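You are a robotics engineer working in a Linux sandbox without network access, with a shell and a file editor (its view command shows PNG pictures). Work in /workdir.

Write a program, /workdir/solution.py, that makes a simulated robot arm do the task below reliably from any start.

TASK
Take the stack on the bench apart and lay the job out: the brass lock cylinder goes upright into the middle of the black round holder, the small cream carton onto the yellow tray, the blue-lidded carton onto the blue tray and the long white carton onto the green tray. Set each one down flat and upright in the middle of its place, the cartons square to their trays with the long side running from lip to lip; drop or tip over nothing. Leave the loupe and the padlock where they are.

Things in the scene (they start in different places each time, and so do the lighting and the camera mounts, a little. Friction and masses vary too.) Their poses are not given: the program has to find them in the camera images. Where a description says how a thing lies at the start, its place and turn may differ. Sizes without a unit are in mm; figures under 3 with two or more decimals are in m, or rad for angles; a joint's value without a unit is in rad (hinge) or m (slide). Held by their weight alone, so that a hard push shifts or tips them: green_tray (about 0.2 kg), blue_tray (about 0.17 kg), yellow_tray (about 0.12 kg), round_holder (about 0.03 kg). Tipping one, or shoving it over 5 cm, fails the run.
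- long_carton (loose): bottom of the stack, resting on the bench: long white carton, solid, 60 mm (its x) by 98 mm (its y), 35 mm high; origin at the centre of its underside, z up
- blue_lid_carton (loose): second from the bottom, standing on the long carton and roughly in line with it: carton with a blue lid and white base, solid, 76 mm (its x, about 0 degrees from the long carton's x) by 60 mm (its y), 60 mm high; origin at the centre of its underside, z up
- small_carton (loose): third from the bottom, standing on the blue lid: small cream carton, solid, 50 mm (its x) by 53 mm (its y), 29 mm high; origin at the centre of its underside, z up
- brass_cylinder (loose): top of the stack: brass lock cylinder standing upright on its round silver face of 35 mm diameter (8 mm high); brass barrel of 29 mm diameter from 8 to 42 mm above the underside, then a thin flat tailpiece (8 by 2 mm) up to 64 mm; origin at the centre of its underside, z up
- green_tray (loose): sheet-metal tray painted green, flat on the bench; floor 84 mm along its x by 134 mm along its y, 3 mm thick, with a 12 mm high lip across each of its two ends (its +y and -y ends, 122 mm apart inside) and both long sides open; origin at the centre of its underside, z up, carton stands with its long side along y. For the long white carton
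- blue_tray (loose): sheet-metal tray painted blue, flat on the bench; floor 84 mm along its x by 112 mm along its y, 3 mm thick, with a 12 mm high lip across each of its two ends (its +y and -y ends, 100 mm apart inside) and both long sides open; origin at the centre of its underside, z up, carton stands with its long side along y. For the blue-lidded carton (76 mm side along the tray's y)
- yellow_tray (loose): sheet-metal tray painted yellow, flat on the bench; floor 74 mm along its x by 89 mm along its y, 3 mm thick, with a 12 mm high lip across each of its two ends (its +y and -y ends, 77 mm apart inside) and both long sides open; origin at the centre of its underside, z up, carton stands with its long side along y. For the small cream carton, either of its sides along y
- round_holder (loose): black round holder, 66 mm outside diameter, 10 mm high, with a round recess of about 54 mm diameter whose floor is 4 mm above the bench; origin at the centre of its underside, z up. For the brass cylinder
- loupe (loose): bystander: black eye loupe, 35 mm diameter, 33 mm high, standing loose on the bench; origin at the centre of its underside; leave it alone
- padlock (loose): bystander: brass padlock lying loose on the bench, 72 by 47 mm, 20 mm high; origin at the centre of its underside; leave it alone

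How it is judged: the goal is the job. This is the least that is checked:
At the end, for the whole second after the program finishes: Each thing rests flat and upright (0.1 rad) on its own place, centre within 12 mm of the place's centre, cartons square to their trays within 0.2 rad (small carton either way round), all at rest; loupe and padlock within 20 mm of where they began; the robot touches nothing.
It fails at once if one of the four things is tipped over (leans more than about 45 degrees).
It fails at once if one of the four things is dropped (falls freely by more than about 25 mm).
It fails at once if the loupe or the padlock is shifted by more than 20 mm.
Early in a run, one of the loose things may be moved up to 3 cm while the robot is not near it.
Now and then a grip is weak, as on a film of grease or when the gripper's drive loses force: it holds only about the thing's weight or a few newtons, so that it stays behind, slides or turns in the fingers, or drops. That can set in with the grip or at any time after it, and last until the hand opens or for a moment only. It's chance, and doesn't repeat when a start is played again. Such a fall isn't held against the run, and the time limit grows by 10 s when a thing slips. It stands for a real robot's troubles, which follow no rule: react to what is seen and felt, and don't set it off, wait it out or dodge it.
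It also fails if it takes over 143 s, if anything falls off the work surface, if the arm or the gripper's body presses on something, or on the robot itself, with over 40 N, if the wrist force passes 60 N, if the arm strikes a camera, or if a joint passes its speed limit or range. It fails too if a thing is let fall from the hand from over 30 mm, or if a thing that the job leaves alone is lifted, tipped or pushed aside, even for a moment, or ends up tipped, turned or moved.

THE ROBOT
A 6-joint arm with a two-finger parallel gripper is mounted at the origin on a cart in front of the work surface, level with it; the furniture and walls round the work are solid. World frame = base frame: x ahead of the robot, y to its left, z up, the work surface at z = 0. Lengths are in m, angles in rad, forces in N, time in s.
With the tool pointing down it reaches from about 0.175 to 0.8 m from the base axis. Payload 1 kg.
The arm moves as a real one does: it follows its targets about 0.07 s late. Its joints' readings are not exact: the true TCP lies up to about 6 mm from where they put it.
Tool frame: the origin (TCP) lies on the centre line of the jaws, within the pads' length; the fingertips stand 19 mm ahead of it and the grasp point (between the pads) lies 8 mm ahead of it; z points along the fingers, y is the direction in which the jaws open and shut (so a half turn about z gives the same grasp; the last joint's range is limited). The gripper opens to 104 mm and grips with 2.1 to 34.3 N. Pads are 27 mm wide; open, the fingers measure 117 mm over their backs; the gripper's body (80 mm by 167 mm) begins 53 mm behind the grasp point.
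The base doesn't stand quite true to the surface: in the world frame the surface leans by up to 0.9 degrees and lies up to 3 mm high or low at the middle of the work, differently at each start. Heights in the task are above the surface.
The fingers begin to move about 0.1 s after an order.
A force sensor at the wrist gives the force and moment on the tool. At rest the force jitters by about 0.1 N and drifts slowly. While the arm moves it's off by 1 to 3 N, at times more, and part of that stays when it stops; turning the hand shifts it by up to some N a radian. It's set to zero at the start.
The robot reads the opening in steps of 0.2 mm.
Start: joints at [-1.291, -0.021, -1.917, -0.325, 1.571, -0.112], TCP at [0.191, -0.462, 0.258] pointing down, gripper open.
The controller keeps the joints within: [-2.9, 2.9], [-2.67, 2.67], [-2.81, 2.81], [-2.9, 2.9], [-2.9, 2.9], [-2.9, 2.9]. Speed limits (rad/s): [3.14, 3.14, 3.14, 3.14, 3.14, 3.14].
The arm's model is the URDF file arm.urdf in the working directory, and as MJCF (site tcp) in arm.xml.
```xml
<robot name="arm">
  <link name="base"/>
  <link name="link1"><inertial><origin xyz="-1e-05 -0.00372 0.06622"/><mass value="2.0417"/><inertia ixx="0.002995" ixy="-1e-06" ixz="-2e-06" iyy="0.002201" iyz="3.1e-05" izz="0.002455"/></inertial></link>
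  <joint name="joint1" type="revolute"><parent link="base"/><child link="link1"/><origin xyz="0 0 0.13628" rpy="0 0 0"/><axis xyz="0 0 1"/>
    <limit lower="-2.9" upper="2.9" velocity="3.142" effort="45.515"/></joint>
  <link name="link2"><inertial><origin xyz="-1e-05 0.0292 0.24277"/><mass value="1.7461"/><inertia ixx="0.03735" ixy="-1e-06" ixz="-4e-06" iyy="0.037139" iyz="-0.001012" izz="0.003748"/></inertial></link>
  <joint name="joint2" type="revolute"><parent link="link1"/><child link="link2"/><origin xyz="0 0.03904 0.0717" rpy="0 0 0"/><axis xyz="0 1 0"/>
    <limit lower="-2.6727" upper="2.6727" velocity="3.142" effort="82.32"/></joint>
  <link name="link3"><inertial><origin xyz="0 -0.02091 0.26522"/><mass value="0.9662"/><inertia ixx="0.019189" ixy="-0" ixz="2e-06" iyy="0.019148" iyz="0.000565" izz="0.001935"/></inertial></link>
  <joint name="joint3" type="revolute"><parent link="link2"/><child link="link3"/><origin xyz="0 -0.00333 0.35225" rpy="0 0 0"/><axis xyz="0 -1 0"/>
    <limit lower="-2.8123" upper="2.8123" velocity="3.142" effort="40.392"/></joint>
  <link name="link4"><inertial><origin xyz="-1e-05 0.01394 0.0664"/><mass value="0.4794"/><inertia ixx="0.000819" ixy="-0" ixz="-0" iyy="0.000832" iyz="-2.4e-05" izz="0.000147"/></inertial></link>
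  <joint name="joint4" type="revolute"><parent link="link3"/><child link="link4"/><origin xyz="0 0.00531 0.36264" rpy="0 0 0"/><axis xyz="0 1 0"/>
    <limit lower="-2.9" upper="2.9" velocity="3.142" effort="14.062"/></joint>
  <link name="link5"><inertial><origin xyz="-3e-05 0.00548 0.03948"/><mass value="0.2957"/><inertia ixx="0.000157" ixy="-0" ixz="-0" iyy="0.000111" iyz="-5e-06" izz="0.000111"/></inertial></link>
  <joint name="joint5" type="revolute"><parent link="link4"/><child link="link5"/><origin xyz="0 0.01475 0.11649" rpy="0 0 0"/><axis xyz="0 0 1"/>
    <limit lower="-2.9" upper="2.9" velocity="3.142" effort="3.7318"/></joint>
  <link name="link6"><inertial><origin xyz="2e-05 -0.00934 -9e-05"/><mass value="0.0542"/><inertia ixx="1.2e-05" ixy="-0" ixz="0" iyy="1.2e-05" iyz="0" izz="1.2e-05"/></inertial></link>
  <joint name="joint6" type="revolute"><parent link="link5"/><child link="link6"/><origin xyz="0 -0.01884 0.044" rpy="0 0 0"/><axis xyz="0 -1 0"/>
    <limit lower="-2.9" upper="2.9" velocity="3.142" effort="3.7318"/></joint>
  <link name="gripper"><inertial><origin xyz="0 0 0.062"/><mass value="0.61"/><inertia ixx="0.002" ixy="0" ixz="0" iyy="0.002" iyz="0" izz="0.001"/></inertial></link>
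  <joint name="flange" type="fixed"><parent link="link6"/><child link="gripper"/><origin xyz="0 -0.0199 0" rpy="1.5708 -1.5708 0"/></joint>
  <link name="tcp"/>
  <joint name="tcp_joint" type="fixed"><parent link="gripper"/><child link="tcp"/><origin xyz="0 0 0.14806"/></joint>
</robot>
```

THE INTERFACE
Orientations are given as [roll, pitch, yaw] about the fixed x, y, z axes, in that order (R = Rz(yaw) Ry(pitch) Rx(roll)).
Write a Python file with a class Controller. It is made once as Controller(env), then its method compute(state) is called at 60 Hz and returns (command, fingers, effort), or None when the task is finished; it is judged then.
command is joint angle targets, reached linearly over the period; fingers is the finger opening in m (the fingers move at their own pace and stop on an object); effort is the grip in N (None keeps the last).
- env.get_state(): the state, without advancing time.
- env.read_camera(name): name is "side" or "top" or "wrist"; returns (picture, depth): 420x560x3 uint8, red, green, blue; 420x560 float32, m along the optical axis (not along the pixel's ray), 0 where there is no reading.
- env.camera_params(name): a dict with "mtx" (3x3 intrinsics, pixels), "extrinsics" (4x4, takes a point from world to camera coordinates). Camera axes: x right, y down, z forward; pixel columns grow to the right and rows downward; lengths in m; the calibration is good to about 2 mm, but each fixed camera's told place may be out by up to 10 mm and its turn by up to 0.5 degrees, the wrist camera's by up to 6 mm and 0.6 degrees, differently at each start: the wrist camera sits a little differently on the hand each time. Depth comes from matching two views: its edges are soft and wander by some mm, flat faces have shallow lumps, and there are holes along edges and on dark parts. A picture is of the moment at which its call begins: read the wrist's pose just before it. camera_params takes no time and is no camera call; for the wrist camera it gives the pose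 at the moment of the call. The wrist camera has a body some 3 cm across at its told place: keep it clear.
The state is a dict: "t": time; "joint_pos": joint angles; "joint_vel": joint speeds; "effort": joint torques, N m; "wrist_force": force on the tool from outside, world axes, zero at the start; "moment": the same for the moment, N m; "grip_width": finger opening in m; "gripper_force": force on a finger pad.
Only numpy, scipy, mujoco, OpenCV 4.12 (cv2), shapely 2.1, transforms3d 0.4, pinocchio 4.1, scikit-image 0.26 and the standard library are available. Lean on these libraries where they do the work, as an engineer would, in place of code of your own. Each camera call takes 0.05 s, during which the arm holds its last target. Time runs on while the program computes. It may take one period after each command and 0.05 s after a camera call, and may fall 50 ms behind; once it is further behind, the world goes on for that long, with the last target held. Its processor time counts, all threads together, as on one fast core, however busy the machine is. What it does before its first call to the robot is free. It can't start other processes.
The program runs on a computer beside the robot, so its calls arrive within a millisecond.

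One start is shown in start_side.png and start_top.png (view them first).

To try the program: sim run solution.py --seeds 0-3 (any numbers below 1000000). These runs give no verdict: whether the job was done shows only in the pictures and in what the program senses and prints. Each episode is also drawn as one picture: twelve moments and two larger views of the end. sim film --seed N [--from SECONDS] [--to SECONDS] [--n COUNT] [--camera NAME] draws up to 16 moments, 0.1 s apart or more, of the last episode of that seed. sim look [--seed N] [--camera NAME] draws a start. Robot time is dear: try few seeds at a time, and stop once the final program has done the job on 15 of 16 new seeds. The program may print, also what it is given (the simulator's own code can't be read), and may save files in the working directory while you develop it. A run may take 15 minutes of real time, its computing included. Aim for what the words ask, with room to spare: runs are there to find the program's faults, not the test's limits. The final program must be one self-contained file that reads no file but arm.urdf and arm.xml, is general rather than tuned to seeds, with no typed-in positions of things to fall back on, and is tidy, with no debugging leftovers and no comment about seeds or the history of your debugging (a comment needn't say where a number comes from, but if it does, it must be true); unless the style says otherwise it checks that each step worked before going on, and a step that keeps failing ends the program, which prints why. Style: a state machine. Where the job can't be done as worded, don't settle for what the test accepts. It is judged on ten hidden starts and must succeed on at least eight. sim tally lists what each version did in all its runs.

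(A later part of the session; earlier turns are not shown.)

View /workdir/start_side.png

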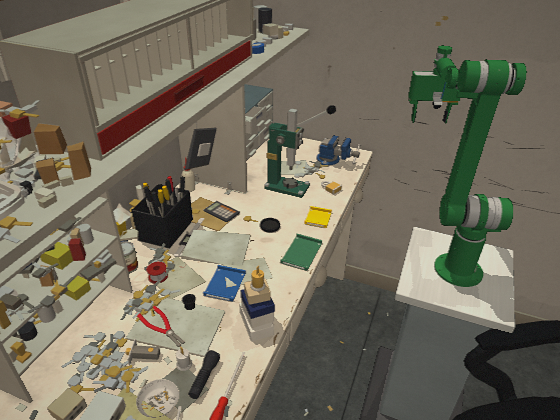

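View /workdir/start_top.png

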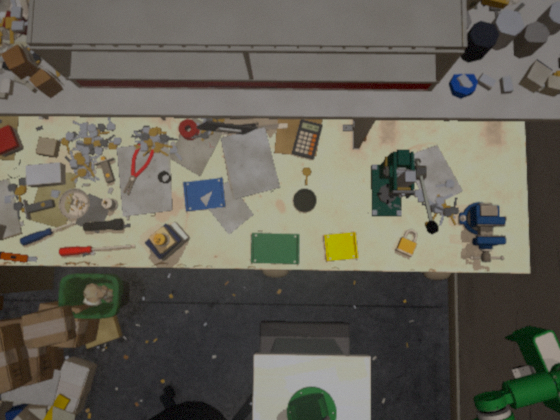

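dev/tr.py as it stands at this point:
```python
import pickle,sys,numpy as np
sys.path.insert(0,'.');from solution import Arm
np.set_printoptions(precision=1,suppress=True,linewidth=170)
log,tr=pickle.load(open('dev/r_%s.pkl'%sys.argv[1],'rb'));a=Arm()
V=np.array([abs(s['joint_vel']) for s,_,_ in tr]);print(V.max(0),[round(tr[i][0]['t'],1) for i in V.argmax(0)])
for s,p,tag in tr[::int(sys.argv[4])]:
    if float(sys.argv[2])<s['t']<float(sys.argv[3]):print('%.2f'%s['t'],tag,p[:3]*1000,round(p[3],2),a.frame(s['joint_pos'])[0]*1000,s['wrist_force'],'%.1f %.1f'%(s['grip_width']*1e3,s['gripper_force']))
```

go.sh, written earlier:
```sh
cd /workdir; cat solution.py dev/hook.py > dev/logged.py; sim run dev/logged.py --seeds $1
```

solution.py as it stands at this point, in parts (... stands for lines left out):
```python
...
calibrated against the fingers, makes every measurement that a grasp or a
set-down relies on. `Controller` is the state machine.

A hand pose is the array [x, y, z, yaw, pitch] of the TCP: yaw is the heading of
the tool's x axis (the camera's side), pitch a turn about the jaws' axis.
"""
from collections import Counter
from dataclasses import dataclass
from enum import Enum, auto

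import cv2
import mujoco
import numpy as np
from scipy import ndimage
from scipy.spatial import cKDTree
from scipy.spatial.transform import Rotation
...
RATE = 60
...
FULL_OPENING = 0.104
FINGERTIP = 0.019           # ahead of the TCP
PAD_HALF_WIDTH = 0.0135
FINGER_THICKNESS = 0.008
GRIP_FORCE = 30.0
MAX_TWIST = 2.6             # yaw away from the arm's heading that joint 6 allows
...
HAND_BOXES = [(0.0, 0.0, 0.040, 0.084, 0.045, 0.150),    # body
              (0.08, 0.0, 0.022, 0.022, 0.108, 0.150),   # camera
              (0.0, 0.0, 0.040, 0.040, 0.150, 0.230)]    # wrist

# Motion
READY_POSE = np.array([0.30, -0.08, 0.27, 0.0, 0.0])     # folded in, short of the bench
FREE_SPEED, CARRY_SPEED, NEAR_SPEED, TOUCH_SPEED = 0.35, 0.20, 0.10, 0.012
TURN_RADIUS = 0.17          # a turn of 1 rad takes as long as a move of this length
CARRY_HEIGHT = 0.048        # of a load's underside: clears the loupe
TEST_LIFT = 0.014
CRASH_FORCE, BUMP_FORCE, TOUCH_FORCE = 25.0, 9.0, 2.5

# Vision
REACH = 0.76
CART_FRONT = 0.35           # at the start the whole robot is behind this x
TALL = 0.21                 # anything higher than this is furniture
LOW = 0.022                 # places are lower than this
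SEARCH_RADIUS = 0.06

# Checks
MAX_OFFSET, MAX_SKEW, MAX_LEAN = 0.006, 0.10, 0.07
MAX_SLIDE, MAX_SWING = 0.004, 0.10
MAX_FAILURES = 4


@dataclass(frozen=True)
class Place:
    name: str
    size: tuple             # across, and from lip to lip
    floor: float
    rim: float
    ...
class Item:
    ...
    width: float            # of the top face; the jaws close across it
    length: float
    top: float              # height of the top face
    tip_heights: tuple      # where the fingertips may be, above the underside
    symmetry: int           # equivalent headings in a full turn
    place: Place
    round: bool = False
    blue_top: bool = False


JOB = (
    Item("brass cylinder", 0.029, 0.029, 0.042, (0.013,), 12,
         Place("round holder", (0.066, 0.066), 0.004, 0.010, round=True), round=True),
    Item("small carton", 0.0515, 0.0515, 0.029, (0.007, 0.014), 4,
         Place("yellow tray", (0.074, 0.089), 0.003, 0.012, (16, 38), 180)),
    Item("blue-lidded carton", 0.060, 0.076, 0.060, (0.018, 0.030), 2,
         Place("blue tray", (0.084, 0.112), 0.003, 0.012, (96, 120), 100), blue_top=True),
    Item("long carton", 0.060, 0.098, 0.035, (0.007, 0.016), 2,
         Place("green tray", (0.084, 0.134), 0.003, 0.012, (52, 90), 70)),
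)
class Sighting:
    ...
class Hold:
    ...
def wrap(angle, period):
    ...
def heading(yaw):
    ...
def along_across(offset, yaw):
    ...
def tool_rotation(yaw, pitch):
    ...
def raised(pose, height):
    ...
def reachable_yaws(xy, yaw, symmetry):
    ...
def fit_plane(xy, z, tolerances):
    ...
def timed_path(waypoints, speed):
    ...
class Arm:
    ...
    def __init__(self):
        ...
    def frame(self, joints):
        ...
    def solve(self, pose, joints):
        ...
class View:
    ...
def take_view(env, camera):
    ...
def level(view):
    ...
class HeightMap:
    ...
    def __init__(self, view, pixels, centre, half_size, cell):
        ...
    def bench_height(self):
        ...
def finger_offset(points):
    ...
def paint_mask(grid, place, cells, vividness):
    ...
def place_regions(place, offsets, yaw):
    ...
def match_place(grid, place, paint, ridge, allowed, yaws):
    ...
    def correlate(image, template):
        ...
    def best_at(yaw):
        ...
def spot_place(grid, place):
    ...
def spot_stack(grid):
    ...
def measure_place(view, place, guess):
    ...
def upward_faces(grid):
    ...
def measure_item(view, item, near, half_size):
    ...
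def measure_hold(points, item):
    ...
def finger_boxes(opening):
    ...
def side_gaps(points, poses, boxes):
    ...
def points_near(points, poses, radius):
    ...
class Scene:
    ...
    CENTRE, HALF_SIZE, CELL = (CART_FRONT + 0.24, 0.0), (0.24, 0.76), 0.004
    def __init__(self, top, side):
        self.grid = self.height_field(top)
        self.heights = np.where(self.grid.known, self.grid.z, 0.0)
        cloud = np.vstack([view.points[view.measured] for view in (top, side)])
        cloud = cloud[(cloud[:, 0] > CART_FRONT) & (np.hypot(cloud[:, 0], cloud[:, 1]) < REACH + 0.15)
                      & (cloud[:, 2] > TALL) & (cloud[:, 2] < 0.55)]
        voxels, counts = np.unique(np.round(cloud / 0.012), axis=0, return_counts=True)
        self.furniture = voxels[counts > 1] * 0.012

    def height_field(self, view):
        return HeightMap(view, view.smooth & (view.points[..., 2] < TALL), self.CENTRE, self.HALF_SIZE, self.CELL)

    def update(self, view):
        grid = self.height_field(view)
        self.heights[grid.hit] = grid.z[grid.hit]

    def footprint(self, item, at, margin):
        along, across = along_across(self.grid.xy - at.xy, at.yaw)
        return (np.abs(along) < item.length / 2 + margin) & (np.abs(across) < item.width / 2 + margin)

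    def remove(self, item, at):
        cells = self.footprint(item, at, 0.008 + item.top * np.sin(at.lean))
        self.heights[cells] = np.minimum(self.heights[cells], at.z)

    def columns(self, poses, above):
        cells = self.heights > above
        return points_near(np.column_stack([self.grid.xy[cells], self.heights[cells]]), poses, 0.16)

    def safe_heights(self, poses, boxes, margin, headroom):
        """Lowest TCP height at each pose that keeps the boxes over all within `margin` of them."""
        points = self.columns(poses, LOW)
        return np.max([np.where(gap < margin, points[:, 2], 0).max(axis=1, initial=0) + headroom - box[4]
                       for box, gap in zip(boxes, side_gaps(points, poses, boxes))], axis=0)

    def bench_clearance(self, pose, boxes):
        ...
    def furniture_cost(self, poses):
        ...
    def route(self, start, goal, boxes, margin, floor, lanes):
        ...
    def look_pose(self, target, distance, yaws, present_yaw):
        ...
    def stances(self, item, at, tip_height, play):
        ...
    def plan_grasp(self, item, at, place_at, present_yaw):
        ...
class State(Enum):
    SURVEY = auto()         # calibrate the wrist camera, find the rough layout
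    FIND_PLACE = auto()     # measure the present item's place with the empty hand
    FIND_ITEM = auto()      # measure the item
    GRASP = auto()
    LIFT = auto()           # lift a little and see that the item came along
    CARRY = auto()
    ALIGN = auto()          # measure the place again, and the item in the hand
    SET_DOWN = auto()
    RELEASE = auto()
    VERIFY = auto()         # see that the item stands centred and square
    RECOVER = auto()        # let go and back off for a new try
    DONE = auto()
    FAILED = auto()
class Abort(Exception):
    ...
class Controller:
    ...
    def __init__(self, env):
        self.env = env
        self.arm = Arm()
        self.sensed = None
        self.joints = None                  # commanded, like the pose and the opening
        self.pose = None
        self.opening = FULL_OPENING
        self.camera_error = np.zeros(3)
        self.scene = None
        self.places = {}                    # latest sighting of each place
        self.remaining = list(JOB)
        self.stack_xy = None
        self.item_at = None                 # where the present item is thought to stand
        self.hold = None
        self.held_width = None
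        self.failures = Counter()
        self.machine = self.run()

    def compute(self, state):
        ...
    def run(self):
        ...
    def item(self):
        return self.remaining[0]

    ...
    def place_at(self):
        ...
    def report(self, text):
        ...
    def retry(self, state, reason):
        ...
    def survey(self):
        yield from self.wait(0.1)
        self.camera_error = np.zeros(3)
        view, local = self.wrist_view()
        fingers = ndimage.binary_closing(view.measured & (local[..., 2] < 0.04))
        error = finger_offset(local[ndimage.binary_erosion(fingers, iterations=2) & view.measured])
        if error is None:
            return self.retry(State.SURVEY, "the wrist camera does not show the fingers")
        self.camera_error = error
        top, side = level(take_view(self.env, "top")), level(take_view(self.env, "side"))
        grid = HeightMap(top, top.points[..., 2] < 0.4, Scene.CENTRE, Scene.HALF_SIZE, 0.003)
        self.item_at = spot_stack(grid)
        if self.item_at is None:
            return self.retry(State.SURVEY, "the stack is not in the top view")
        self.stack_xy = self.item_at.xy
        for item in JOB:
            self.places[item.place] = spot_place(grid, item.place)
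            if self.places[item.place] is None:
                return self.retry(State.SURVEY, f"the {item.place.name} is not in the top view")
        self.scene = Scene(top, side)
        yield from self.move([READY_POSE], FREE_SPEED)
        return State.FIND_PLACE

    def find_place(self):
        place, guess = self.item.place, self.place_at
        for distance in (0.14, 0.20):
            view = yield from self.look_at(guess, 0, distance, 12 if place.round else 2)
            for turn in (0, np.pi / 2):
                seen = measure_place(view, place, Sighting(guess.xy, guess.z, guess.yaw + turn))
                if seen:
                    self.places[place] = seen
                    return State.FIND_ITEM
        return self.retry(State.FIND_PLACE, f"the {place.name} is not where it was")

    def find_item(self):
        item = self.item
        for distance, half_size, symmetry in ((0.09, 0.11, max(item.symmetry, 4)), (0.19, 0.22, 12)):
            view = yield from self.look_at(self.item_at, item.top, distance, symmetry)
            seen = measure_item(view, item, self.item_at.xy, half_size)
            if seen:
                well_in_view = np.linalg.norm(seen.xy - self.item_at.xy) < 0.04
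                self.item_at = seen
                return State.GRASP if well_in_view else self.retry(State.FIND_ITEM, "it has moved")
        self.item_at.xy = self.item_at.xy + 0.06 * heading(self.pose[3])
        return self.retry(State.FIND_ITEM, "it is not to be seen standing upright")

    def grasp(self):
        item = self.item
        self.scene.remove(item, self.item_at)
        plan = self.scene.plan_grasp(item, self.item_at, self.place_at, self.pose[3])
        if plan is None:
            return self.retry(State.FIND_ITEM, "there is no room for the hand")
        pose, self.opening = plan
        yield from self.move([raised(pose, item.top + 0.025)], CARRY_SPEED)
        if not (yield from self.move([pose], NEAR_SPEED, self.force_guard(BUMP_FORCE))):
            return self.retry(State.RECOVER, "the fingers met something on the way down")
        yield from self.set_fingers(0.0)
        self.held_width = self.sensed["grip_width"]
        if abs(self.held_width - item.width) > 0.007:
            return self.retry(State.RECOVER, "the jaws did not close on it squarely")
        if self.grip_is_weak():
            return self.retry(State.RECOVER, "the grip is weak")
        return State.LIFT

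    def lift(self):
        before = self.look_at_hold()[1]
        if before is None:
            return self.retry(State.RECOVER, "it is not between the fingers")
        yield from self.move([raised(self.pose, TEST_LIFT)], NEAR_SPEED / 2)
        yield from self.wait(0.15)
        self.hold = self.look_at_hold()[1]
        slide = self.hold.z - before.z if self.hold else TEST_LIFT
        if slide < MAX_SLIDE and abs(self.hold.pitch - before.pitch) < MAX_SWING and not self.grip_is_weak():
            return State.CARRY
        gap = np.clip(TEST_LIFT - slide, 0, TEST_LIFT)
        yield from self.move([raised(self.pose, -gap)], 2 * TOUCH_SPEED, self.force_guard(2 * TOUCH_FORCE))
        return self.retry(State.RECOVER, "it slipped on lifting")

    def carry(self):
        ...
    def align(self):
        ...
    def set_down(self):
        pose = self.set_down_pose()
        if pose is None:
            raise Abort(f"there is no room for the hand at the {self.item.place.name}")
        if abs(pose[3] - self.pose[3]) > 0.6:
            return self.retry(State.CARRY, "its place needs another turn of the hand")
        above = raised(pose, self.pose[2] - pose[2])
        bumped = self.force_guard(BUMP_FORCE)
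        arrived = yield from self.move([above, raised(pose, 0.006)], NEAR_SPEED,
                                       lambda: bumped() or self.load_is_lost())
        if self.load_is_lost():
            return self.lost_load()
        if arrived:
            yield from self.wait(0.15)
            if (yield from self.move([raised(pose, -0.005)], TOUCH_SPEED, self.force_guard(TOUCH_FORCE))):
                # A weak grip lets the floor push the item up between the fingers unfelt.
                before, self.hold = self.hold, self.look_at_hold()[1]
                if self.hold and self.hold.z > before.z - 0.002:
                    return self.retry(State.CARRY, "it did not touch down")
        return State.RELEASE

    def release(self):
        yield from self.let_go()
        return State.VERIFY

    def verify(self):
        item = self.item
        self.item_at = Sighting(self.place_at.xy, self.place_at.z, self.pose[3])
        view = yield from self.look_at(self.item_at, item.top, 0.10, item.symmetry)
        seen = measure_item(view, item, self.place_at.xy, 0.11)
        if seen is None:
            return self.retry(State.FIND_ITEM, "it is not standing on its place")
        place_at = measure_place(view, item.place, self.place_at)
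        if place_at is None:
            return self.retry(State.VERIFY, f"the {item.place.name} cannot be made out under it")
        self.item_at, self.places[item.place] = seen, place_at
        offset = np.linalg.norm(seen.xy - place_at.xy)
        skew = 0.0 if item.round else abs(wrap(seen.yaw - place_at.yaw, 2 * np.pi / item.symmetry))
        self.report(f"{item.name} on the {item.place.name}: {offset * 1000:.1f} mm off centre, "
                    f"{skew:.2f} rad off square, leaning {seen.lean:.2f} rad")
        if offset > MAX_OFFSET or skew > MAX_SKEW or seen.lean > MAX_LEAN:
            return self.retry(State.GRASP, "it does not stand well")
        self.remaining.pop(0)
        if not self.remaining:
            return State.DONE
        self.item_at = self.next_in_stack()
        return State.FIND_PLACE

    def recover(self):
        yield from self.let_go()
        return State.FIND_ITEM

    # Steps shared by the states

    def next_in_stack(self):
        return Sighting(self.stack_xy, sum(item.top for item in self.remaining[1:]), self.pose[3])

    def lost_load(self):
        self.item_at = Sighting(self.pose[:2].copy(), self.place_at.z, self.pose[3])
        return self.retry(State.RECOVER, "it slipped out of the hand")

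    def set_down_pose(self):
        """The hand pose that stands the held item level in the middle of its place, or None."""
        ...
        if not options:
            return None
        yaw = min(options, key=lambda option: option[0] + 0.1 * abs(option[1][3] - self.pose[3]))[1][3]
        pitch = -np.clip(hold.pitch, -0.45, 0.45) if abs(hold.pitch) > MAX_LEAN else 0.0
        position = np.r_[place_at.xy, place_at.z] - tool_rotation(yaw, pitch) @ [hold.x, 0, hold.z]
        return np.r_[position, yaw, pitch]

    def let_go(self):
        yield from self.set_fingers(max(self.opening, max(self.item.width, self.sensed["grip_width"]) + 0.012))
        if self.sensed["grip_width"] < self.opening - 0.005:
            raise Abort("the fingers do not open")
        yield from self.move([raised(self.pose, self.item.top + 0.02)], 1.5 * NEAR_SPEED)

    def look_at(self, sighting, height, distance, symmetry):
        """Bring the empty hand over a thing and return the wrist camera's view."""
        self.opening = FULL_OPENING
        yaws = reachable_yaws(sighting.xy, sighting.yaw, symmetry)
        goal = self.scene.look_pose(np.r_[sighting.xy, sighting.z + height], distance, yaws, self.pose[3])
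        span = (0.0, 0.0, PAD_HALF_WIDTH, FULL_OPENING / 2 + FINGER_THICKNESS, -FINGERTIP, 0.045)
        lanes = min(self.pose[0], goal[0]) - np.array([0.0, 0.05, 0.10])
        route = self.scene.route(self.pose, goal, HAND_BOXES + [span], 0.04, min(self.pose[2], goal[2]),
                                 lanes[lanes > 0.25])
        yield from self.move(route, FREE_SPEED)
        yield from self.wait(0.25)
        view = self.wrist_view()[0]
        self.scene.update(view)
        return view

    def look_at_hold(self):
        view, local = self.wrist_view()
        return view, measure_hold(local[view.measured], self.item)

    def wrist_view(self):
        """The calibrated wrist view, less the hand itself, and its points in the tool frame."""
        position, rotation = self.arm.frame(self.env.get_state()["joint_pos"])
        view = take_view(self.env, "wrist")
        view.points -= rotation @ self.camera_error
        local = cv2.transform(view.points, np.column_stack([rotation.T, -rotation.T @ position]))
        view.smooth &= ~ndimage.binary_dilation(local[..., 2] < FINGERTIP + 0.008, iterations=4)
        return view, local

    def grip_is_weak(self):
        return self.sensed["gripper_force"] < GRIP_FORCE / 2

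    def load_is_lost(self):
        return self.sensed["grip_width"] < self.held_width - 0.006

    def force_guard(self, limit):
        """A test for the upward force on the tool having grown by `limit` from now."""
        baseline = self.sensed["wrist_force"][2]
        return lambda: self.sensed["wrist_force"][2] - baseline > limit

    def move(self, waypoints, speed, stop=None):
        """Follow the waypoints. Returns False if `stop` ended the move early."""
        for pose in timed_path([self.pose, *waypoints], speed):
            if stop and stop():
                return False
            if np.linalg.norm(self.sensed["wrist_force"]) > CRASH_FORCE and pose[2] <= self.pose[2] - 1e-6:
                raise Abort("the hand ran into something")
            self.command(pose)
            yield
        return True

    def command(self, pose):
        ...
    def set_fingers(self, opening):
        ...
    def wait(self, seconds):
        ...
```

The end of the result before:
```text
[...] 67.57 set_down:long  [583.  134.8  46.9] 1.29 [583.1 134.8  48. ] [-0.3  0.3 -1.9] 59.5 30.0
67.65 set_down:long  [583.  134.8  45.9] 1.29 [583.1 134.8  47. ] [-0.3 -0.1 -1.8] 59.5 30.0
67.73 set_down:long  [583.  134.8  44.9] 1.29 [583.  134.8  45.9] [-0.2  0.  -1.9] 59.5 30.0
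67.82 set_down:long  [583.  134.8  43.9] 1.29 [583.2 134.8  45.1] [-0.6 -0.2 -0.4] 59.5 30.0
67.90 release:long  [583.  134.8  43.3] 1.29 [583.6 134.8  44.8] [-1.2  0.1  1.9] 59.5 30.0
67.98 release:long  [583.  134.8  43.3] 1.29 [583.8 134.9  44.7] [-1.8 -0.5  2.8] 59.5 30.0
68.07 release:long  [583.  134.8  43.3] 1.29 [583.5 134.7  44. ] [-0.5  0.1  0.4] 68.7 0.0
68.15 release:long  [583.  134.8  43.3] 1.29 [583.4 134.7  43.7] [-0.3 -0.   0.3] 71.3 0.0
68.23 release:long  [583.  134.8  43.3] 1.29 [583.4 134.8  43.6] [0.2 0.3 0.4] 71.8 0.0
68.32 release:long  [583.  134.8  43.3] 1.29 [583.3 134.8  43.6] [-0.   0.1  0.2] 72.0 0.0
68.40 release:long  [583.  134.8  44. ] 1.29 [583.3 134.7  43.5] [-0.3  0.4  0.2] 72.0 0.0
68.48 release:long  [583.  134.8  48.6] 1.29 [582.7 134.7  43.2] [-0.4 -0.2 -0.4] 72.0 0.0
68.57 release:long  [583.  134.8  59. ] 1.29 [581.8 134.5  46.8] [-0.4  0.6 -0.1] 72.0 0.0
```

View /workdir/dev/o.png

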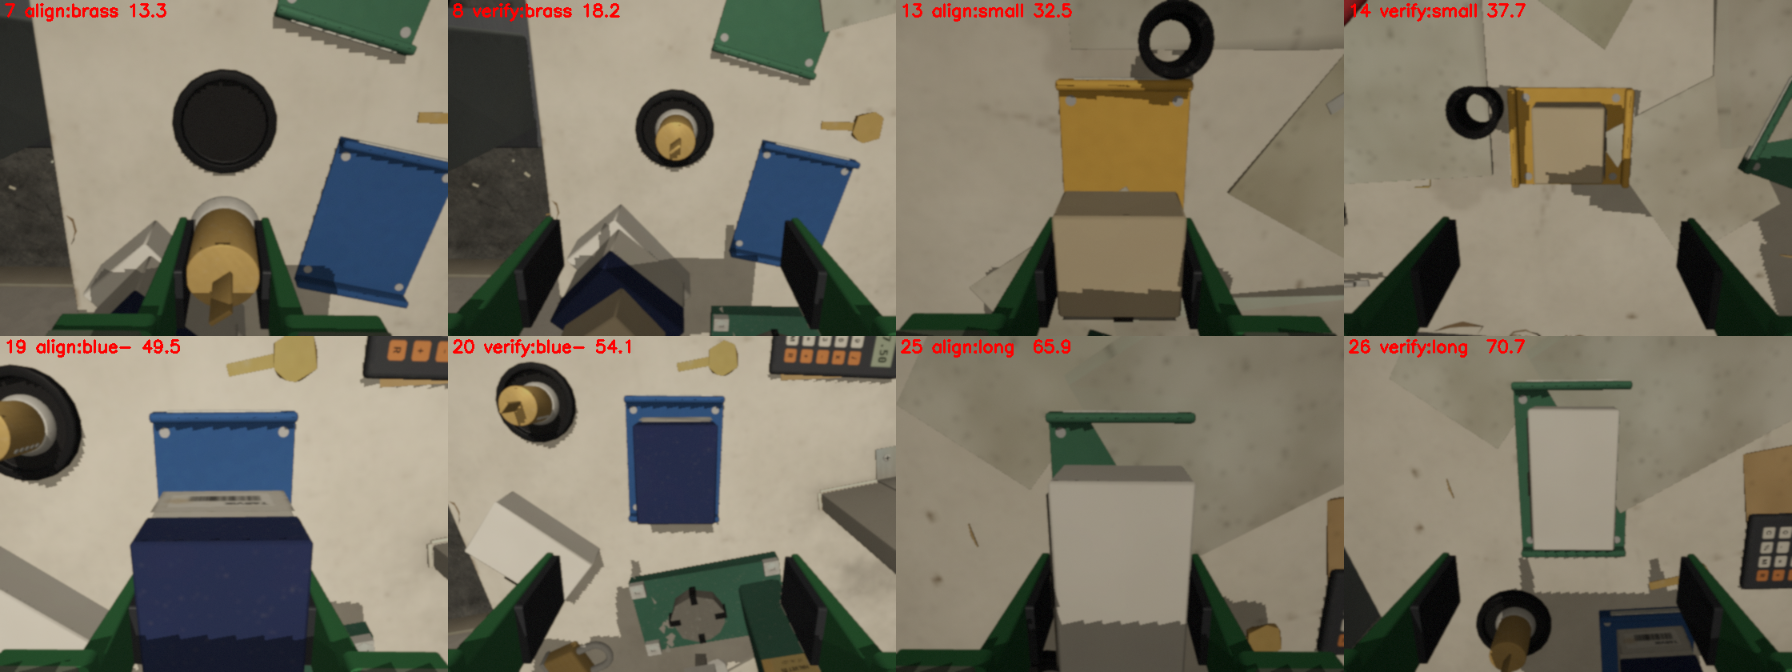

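```bash
cd /workdir; python3 dev/tr.py 216085742 65.5 65.72 1
cat > dev/ed.py <<'E'
class Ed:
    def __init__(s): s.s=open('/workdir/solution.py').read()
    def r(s,a,b):
        assert s.s.count(a)==1,(s.s.count(a),a); s.s=s.s.replace(a,b)
    def between(s,a,b,new):
        assert s.s.count(a)==1,a; i=s.s.index(a);j=s.s.index(b,i); s.s=s.s[:i]+new+s.s[j:]
    def save(s): open('/workdir/solution.py','w').write(s.s)
E
cd dev; python3 - <<'E'
from ed import Ed
e=Ed()
e.r("TURN_RADIUS = 0.17 ","TURN_RADIUS = 0.22 ")
e.r("MAX_FAILURES = 4\n","MAX_FAILURES = 4\nLAST_INSPECTION = 120.0     # no time is spent on second looks after this\n")
e.r("""    blue_top: bool = False
""","""    blue_top: bool = False
    tail: float = 0.0       # of a part on the top face too thin to show in depth
""")
e.r("round=True), round=True),","round=True), round=True, tail=0.022),")
e.r("""        self.furniture = voxels[counts > 1] * 0.012
""","""        self.furniture = voxels[counts > 1] * 0.012
        self.tips = {}      # the highest point of each standing item, which depth may miss
""")
e.between("    def footprint(self","    def safe_heights",'''    def add(self, item, at):
        self.tips[item] = np.r_[at.xy, at.z + item.top + item.tail]

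    def remove(self, item, at):
        margin = 0.008 + item.top * np.sin(at.lean)
        along, across = along_across(self.grid.xy - at.xy, at.yaw)
        cells = (np.abs(along) < item.length / 2 + margin) & (np.abs(across) < item.width / 2 + margin)
        self.heights[cells] = np.minimum(self.heights[cells], at.z)
        self.tips.pop(item, None)

    def columns(self, poses, above):
        cells = self.heights > above
        points = np.column_stack([self.grid.xy[cells], self.heights[cells]])
        return points_near(np.vstack([points, *self.tips.values()]), poses, 0.16)

''')
e.between("        self.remaining = list(JOB)\n","        self.item_at = None","""        self.agenda = [*JOB, *JOB[-2::-1]]  # each item in turn, then a second look at the earlier ones
        self.placed = set()
        self.stack_xy = None
""")
e.r("return self.remaining[0]","return self.agenda[0]")
e.r("""        self.scene = Scene(top, side)
""","""        self.scene = Scene(top, side)
        self.scene.add(self.item, self.item_at)
""")
e.r("""                self.item_at = seen
                return State.GRASP if""","""                self.item_at = seen
                self.scene.add(item, seen)
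                if seen.z > LOW:
                    self.stack_xy = seen.xy
                return State.GRASP if""")
e.r("""        yield from self.move([raised(pose, item.top + 0.025)], CARRY_SPEED)
        if not (yield from self.move([pose], NEAR_SPEED, self.force_guard(BUMP_FORCE))):""","""        yield from self.travel(raised(pose, item.top + item.tail + 0.015))
        if (yield from self.descend([pose], NEAR_SPEED, BUMP_FORCE)):""")
e.r("self.move([raised(self.pose, -gap)], 2 * TOUCH_SPEED, self.force_guard(2 * TOUCH_FORCE))","self.descend([raised(self.pose, -gap)], 2 * TOUCH_SPEED, 2 * TOUCH_FORCE)")
e.between("        bumped = self.force_guard","    def release",'''        touched = yield from self.descend([above, raised(pose, 0.006)], NEAR_SPEED, BUMP_FORCE)
        if not touched:
            yield from self.wait(0.15)
            touched = yield from self.descend([raised(pose, -0.006)], TOUCH_SPEED, TOUCH_FORCE)
        before, self.hold = self.hold, self.look_at_hold()[1]
        if self.hold is None or self.load_is_lost():
            return self.lost_load()
        # In a weak grip the floor pushes the item up between the fingers almost unfelt.
        supported = touched or self.hold.z < before.z - 0.002
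        if not supported or self.pose[2] - self.hold.z > self.place_at.z + 0.008:
            return self.retry(State.CARRY, "it did not come down on the floor of its place")
        return State.RELEASE

''')
e.r("""        self.item_at = Sighting(self.place_at.xy, self.place_at.z, self.pose[3])
        view = yield from self.look_at(self.item_at, item.top, 0.10, item.symmetry)""","""        self.item_at = replace(self.place_at)
        self.scene.add(item, self.item_at)
        view = yield from self.look_at(self.item_at, item.top, 0.10, item.symmetry)""")
e.r("import dataclass\n","import dataclass, replace\n")
e.r("Sighting(guess.xy, guess.z, guess.yaw + turn)","replace(guess, yaw=guess.yaw + turn)")
e.between("        self.remaining.pop(0)","    def recover","""        self.placed.add(self.agenda.pop(0))
        return self.next_item()

""")
e.between("    def next_in_stack","    def lost_load",'''    def next_item(self):
        if len(self.placed) == len(JOB):
            return State.VERIFY if self.agenda and self.sensed["t"] < LAST_INSPECTION else State.DONE
        below = JOB[JOB.index(self.item) + 1:]
        self.item_at = Sighting(self.stack_xy, sum(item.top for item in below), self.pose[3])
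        return State.FIND_PLACE

''')
e.r("""    def let_go(self):
""","""    def let_go(self):
        self.held_width = 0.0
""")
e.r("        self.held_width = None\n","        self.held_width = 0.0               # zero while the hand is empty\n")
e.between("        span = (0.0","        yield from self.wait(0.25)","        yield from self.travel(goal)\n")
e.r("""    def look_at_hold(self):""",'''    def travel(self, goal):
        """Take the empty hand to `goal`, up first and down last."""
        span = (0.0, 0.0, PAD_HALF_WIDTH, FULL_OPENING / 2 + FINGER_THICKNESS, -FINGERTIP, 0.045)
        lanes = min(self.pose[0], goal[0]) - np.array([0.0, 0.05, 0.10])
        floor = max(self.pose[2], goal[2])
        route = self.scene.route(self.pose, goal, HAND_BOXES + [span], 0.03, floor, lanes[lanes > 0.25])
        yield from self.move(route, FREE_SPEED)

    def look_at_hold(self):''')
e.r("""        view.smooth &= ~ndimage.binary_dilation(local[..., 2] < FINGERTIP + 0.008, iterations=4)
""","""        hand = np.all(np.abs(local[..., :2]) < [0.03, 0.09], axis=-1) & (local[..., 2] < FINGERTIP + 0.008)
        view.smooth &= ~ndimage.binary_dilation(hand, iterations=4)
""")
e.between("    def force_guard","    def move",'''    def descend(self, waypoints, speed, force):
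        """Go down until the upward force has grown by `force` or a load is lost. True if stopped."""
        limit = self.sensed["wrist_force"][2] + force
        if (yield from self.move(waypoints, speed,
                                 lambda: self.sensed["wrist_force"][2] > limit or self.load_is_lost())):
            return False
        # The target runs ahead of the arm: take it back so that the arm does not press on.
        lag = self.arm.frame(self.sensed["joint_pos"])[0][2] - self.pose[2]
        self.command(raised(self.pose, np.clip(lag - 0.001, 0, 0.008)))
        return True

''')
e.r("CRASH_FORCE and pose[2] <= self.pose[2] - 1e-6:","CRASH_FORCE:")
e.r("25.0, 9.0, 2.5","35.0, 9.0, 2.5")
e.save()
E
cd ..; sh dev/go.sh 3-10
```

```text
[1.  1.2 1.1 0.9 0.5 2.5] [2.8, 4.4, 21.6, 3.8, 4.2, 19.2]
65.52 carry:long  [580.4 128.6  86.1] 1.3 [572.  125.7  88.2] [-0.5  1.  -2.1] 59.7 30.0
65.53 carry:long  [581.3 129.   86.1] 1.3 [574.2 126.5  88.3] [-0.3  1.  -2.5] 59.7 30.0
65.55 carry:long  [582.  129.2  86.1] 1.3 [576.1 127.2  88.3] [-1.1  1.  -2.6] 59.7 30.0
65.57 carry:long  [582.4 129.3  86.1] 1.3 [577.8 127.8  88.4] [-0.8  0.7 -1.8] 59.7 30.0
65.58 carry:long  [582.7 129.5  86.1] 1.3 [579.3 128.3  88.4] [ 0.2  0.9 -2.5] 59.5 30.0
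65.60 carry:long  [583.  129.5  86.1] 1.3 [580.4 128.7  88.4] [-0.   0.3 -1.7] 59.7 19.4
65.62 carry:long  [583.1 129.6  86.1] 1.3 [581.3 129.   88.4] [-0.1  0.4 -1.3] 59.7 15.7
65.63 carry:long  [583.2 129.6  86.1] 1.3 [582.1 129.2  88.3] [ 0.3  0.5 -1.6] 59.7 14.2
65.65 carry:long  [583.2 129.6  86.1] 1.3 [582.6 129.4  88.3] [-0.1  0.7 -1.2] 59.7 13.5
65.67 carry:long  [583.2 129.6  86.1] 1.3 [583.  129.6  88.2] [-0.2  0.4 -1.2] 59.7 13.1
65.68 carry:long  [583.2 129.6  86.1] 1.3 [583.1 129.6  87.9] [ 0.6  0.5 -2.5] 59.5 30.0
65.70 carry:long  [583.2 129.6  86.1] 1.3 [583.1 129.7  87.7] [-0.4  0.3 -2. ] 59.5 30.0
65.72 carry:long  [583.2 129.6  86.1] 1.3 [583.1 129.7  87.4] [ 0.   0.6 -1.9] 59.5 30.0
seed 3: ran (78.28 s, 4.64 s of it while the program computed)
  peaks (forces smoothed over 0.04 s; joint_speed as a share of its limit): {'wrist_N': 3.89, 'joint_speed': 0.63}
  printed:
    [  19.1 s] brass cylinder on the round holder: 0.8 mm off centre, 0.00 rad off square, leaning 0.01 rad
    [  28.1 s] small carton: it slipped on lifting; trying again
    [  40.8 s] small carton on the yellow tray: 1.6 mm off centre, 0.01 rad off square, leaning 0.02 rad
    [  56.1 s] blue-lidded carton on the blue tray: 2.1 mm off centre, 0.00 rad off square, leaning 0.02 rad
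    [  69.7 s] long carton on the green tray: 0.8 mm off centre, 0.01 rad off square, leaning 0.02 rad
    [  71.5 s] blue-lidded carton on the blue tray: 0.5 mm off centre, 0.00 rad off square, leaning 0.02 rad
    [  73.8 s] small carton on the yellow tray: 1.9 mm off centre, 0.03 rad off square, leaning 0.02 rad
    [  76.6 s] brass cylinder on the round holder: 1.7 mm off centre, 0.00 rad off square, leaning 0.02 rad
    [  76.6 s] job done
    /workdir/dev/r_216343685
seed 4: ran (77.46 s, 4.66 s of it while the program computed)
  peaks (forces smoothed over 0.04 s; joint_speed as a share of its limit): {'wrist_N': 3.82, 'joint_speed': 0.69}
  printed:
    [  20.6 s] brass cylinder on the round holder: 1.4 mm off centre, 0.00 rad off square, leaning 0.01 rad
    [  35.9 s] small carton on the yellow tray: 1.9 mm off centre, 0.02 rad off square, leaning 0.00 rad
    [  52.8 s] blue-lidded carton on the blue tray: 2.2 mm off centre, 0.00 rad off square, leaning 0.01 rad
    [  69.2 s] long carton on the green tray: 1.2 mm off centre, 0.01 rad off square, leaning 0.00 rad
    [  71.8 s] blue-lidded carton on the blue tray: 0.9 mm off centre, 0.00 rad off square, leaning 0.00 rad
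    [  73.8 s] small carton on the yellow tray: 2.1 mm off centre, 0.03 rad off square, leaning 0.00 rad
    [  75.9 s] brass cylinder on the round holder: 0.7 mm off centre, 0.00 rad off square, leaning 0.01 rad
    [  75.9 s] job done
    /workdir/dev/r_216337680
seed 5: ran (78.53 s, 4.58 s of it while the program computed)
  peaks (forces smoothed over 0.04 s; joint_speed as a share of its limit): {'wrist_N': 5.39, 'joint_speed': 0.61}
  printed:
    [  22.2 s] brass cylinder on the round holder: 3.7 mm off centre, 0.00 rad off square, leaning 0.02 rad
    [  37.8 s] small carton on the yellow tray: 0.7 mm off centre, 0.01 rad off square, leaning 0.01 rad
    [  52.8 s] blue-lidded carton on the blue tray: 1.8 mm off centre, 0.01 rad off square, leaning 0.02 rad
    [  70.3 s] long carton on the green tray: 1.4 mm off centre, 0.01 rad off square, leaning 0.02 rad
    [  72.1 s] blue-lidded carton on the blue tray: 1.3 mm off centre, 0.00 rad off square, leaning 0.02 rad
    [  74.4 s] small carton on the yellow tray: 1.6 mm off centre, 0.00 rad off square, leaning 0.02 rad
    [  77.0 s] brass cylinder on the round holder: 3.2 mm off centre, 0.00 rad off square, leaning 0.02 rad
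    [  77.0 s] job done
    /workdir/dev/r_216339995
seed 6: ran (84.03 s, 4.58 s of it while the program computed)
  peaks (forces smoothed over 0.04 s; joint_speed as a share of its limit): {'wrist_N': 6.79, 'joint_speed': 0.74}
  printed:
    [  17.3 s] brass cylinder on the round holder: 1.4 mm off centre, 0.00 rad off square, leaning 0.01 rad
    [  25.6 s] small carton: it slipped on lifting; trying again
    [  38.6 s] small carton on the yellow tray: 1.2 mm off centre, 0.01 rad off square, leaning 0.01 rad
    [  55.6 s] blue-lidded carton on the blue tray: 1.4 mm off centre, 0.00 rad off square, leaning 0.01 rad
    [  74.6 s] long carton on the green tray: 0.2 mm off centre, 0.00 rad off square, leaning 0.01 rad
    [  77.9 s] blue-lidded carton on the blue tray: 0.7 mm off centre, 0.02 rad off square, leaning 0.01 rad
    [  80.6 s] small carton on the yellow tray: 1.3 mm off centre, 0.02 rad off square, leaning 0.01 rad
    [  82.4 s] brass cylinder on the round holder: 1.6 mm off centre, 0.00 rad off square, leaning 0.02 rad
    [  82.4 s] job done
    /workdir/dev/r_216351330
seed 7: ran (76.42 s, 4.38 s of it while the program computed)
  peaks (forces smoothed over 0.04 s; joint_speed as a share of its limit): {'wrist_N': 4.92, 'joint_speed': 0.64}
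  printed:
    [  18.8 s] brass cylinder on the round holder: 1.6 mm off centre, 0.00 rad off square, leaning 0.02 rad
    [  32.8 s] small carton on the yellow tray: 2.0 mm off centre, 0.04 rad off square, leaning 0.02 rad
    [  51.7 s] blue-lidded carton on the blue tray: 0.8 mm off centre, 0.01 rad off square, leaning 0.02 rad
    [  67.0 s] long carton on the green tray: 1.7 mm off centre, 0.02 rad off square, leaning 0.02 rad
    [  70.6 s] blue-lidded carton on the blue tray: 0.3 mm off centre, 0.00 rad off square, leaning 0.02 rad
    [  72.7 s] small carton on the yellow tray: 1.6 mm off centre, 0.04 rad off square, leaning 0.02 rad
    [  74.9 s] brass cylinder on the round holder: 3.0 mm off centre, 0.00 rad off square, leaning 0.03 rad
    [  74.9 s] job done
    /workdir/dev/r_216434454
seed 8: ran (50.63 s, 2.53 s of it while the program computed)
  peaks (forces smoothed over 0.04 s; joint_speed as a share of its limit): {'wrist_N': 38.74, 'joint_speed': 0.55}
  printed:
    [  17.1 s] brass cylinder on the round holder: 1.1 mm off centre, 0.00 rad off square, leaning 0.01 rad
    [  32.8 s] small carton on the yellow tray: 1.5 mm off centre, 0.02 rad off square, leaning 0.01 rad
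    [  49.2 s] stopping: the hand ran into something
    [  49.2 s] job NOT done
    /workdir/dev/r_216407030
seed 9: ran (69.3 s, 4.48 s of it while the program computed)
  peaks (forces smoothed over 0.04 s; joint_speed as a share of its limit): {'wrist_N': 3.76, 'joint_speed': 0.68}
  printed:
    [  19.0 s] brass cylinder on the round holder: 2.1 mm off centre, 0.00 rad off square, leaning 0.01 rad
    [  34.2 s] small carton on the yellow tray: 0.8 mm off centre, 0.04 rad off square, leaning 0.01 rad
    [  48.2 s] blue-lidded carton on the blue tray: 1.1 mm off centre, 0.01 rad off square, leaning 0.00 rad
    [  61.5 s] long carton on the green tray: 1.5 mm off centre, 0.02 rad off square, leaning 0.01 rad
    [  63.2 s] blue-lidded carton on the blue tray: 1.2 mm off centre, 0.00 rad off square, leaning 0.00 rad
    [  65.6 s] small carton on the yellow tray: 1.4 mm off centre, 0.02 rad off square, leaning 0.01 rad
    [  67.8 s] brass cylinder on the round holder: 2.1 mm off centre, 0.00 rad off square, leaning 0.01 rad
    [  67.8 s] job done
    /workdir/dev/r_216434345
seed 10: ran (76.71 s, 4.62 s of it while the program computed)
  peaks (forces smoothed over 0.04 s; joint_speed as a share of its limit): {'wrist_N': 4.25, 'joint_speed': 0.7}
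  printed:
    [  18.2 s] brass cylinder on the round holder: 1.1 mm off centre, 0.00 rad off square, leaning 0.03 rad
    [  34.9 s] small carton on the yellow tray: 1.4 mm off centre, 0.01 rad off square, leaning 0.00 rad
    [  50.1 s] blue-lidded carton on the blue tray: 1.6 mm off centre, 0.02 rad off square, leaning 0.00 rad
    [  68.3 s] long carton on the green tray: 0.9 mm off centre, 0.01 rad off square, leaning 0.01 rad
    [  70.5 s] blue-lidded carton on the blue tray: 1.6 mm off centre, 0.01 rad off square, leaning 0.00 rad
    [  72.5 s] small carton on the yellow tray: 1.4 mm off centre, 0.00 rad off square, leaning 0.00 rad
    [  75.2 s] brass cylinder on the round holder: 1.3 mm off centre, 0.00 rad off square, leaning 0.02 rad
    [  75.2 s] job done
    /workdir/dev/r_216440520
seed 3 drawn, picture: /workdir/pics/film_13_3.png
seed 4 drawn, picture: /workdir/pics/film_13_4.png
seed 5 drawn, picture: /workdir/pics/film_13_5.png
seed 6 drawn, picture: /workdir/pics/film_13_6.png
seed 7 drawn, picture: /workdir/pics/film_13_7.png
seed 8 drawn, picture: /workdir/pics/film_13_8.png
seed 9 drawn, picture: /workdir/pics/film_13_9.png
seed 10 drawn, picture: /workdir/pics/film_13_10.png
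8 run
```

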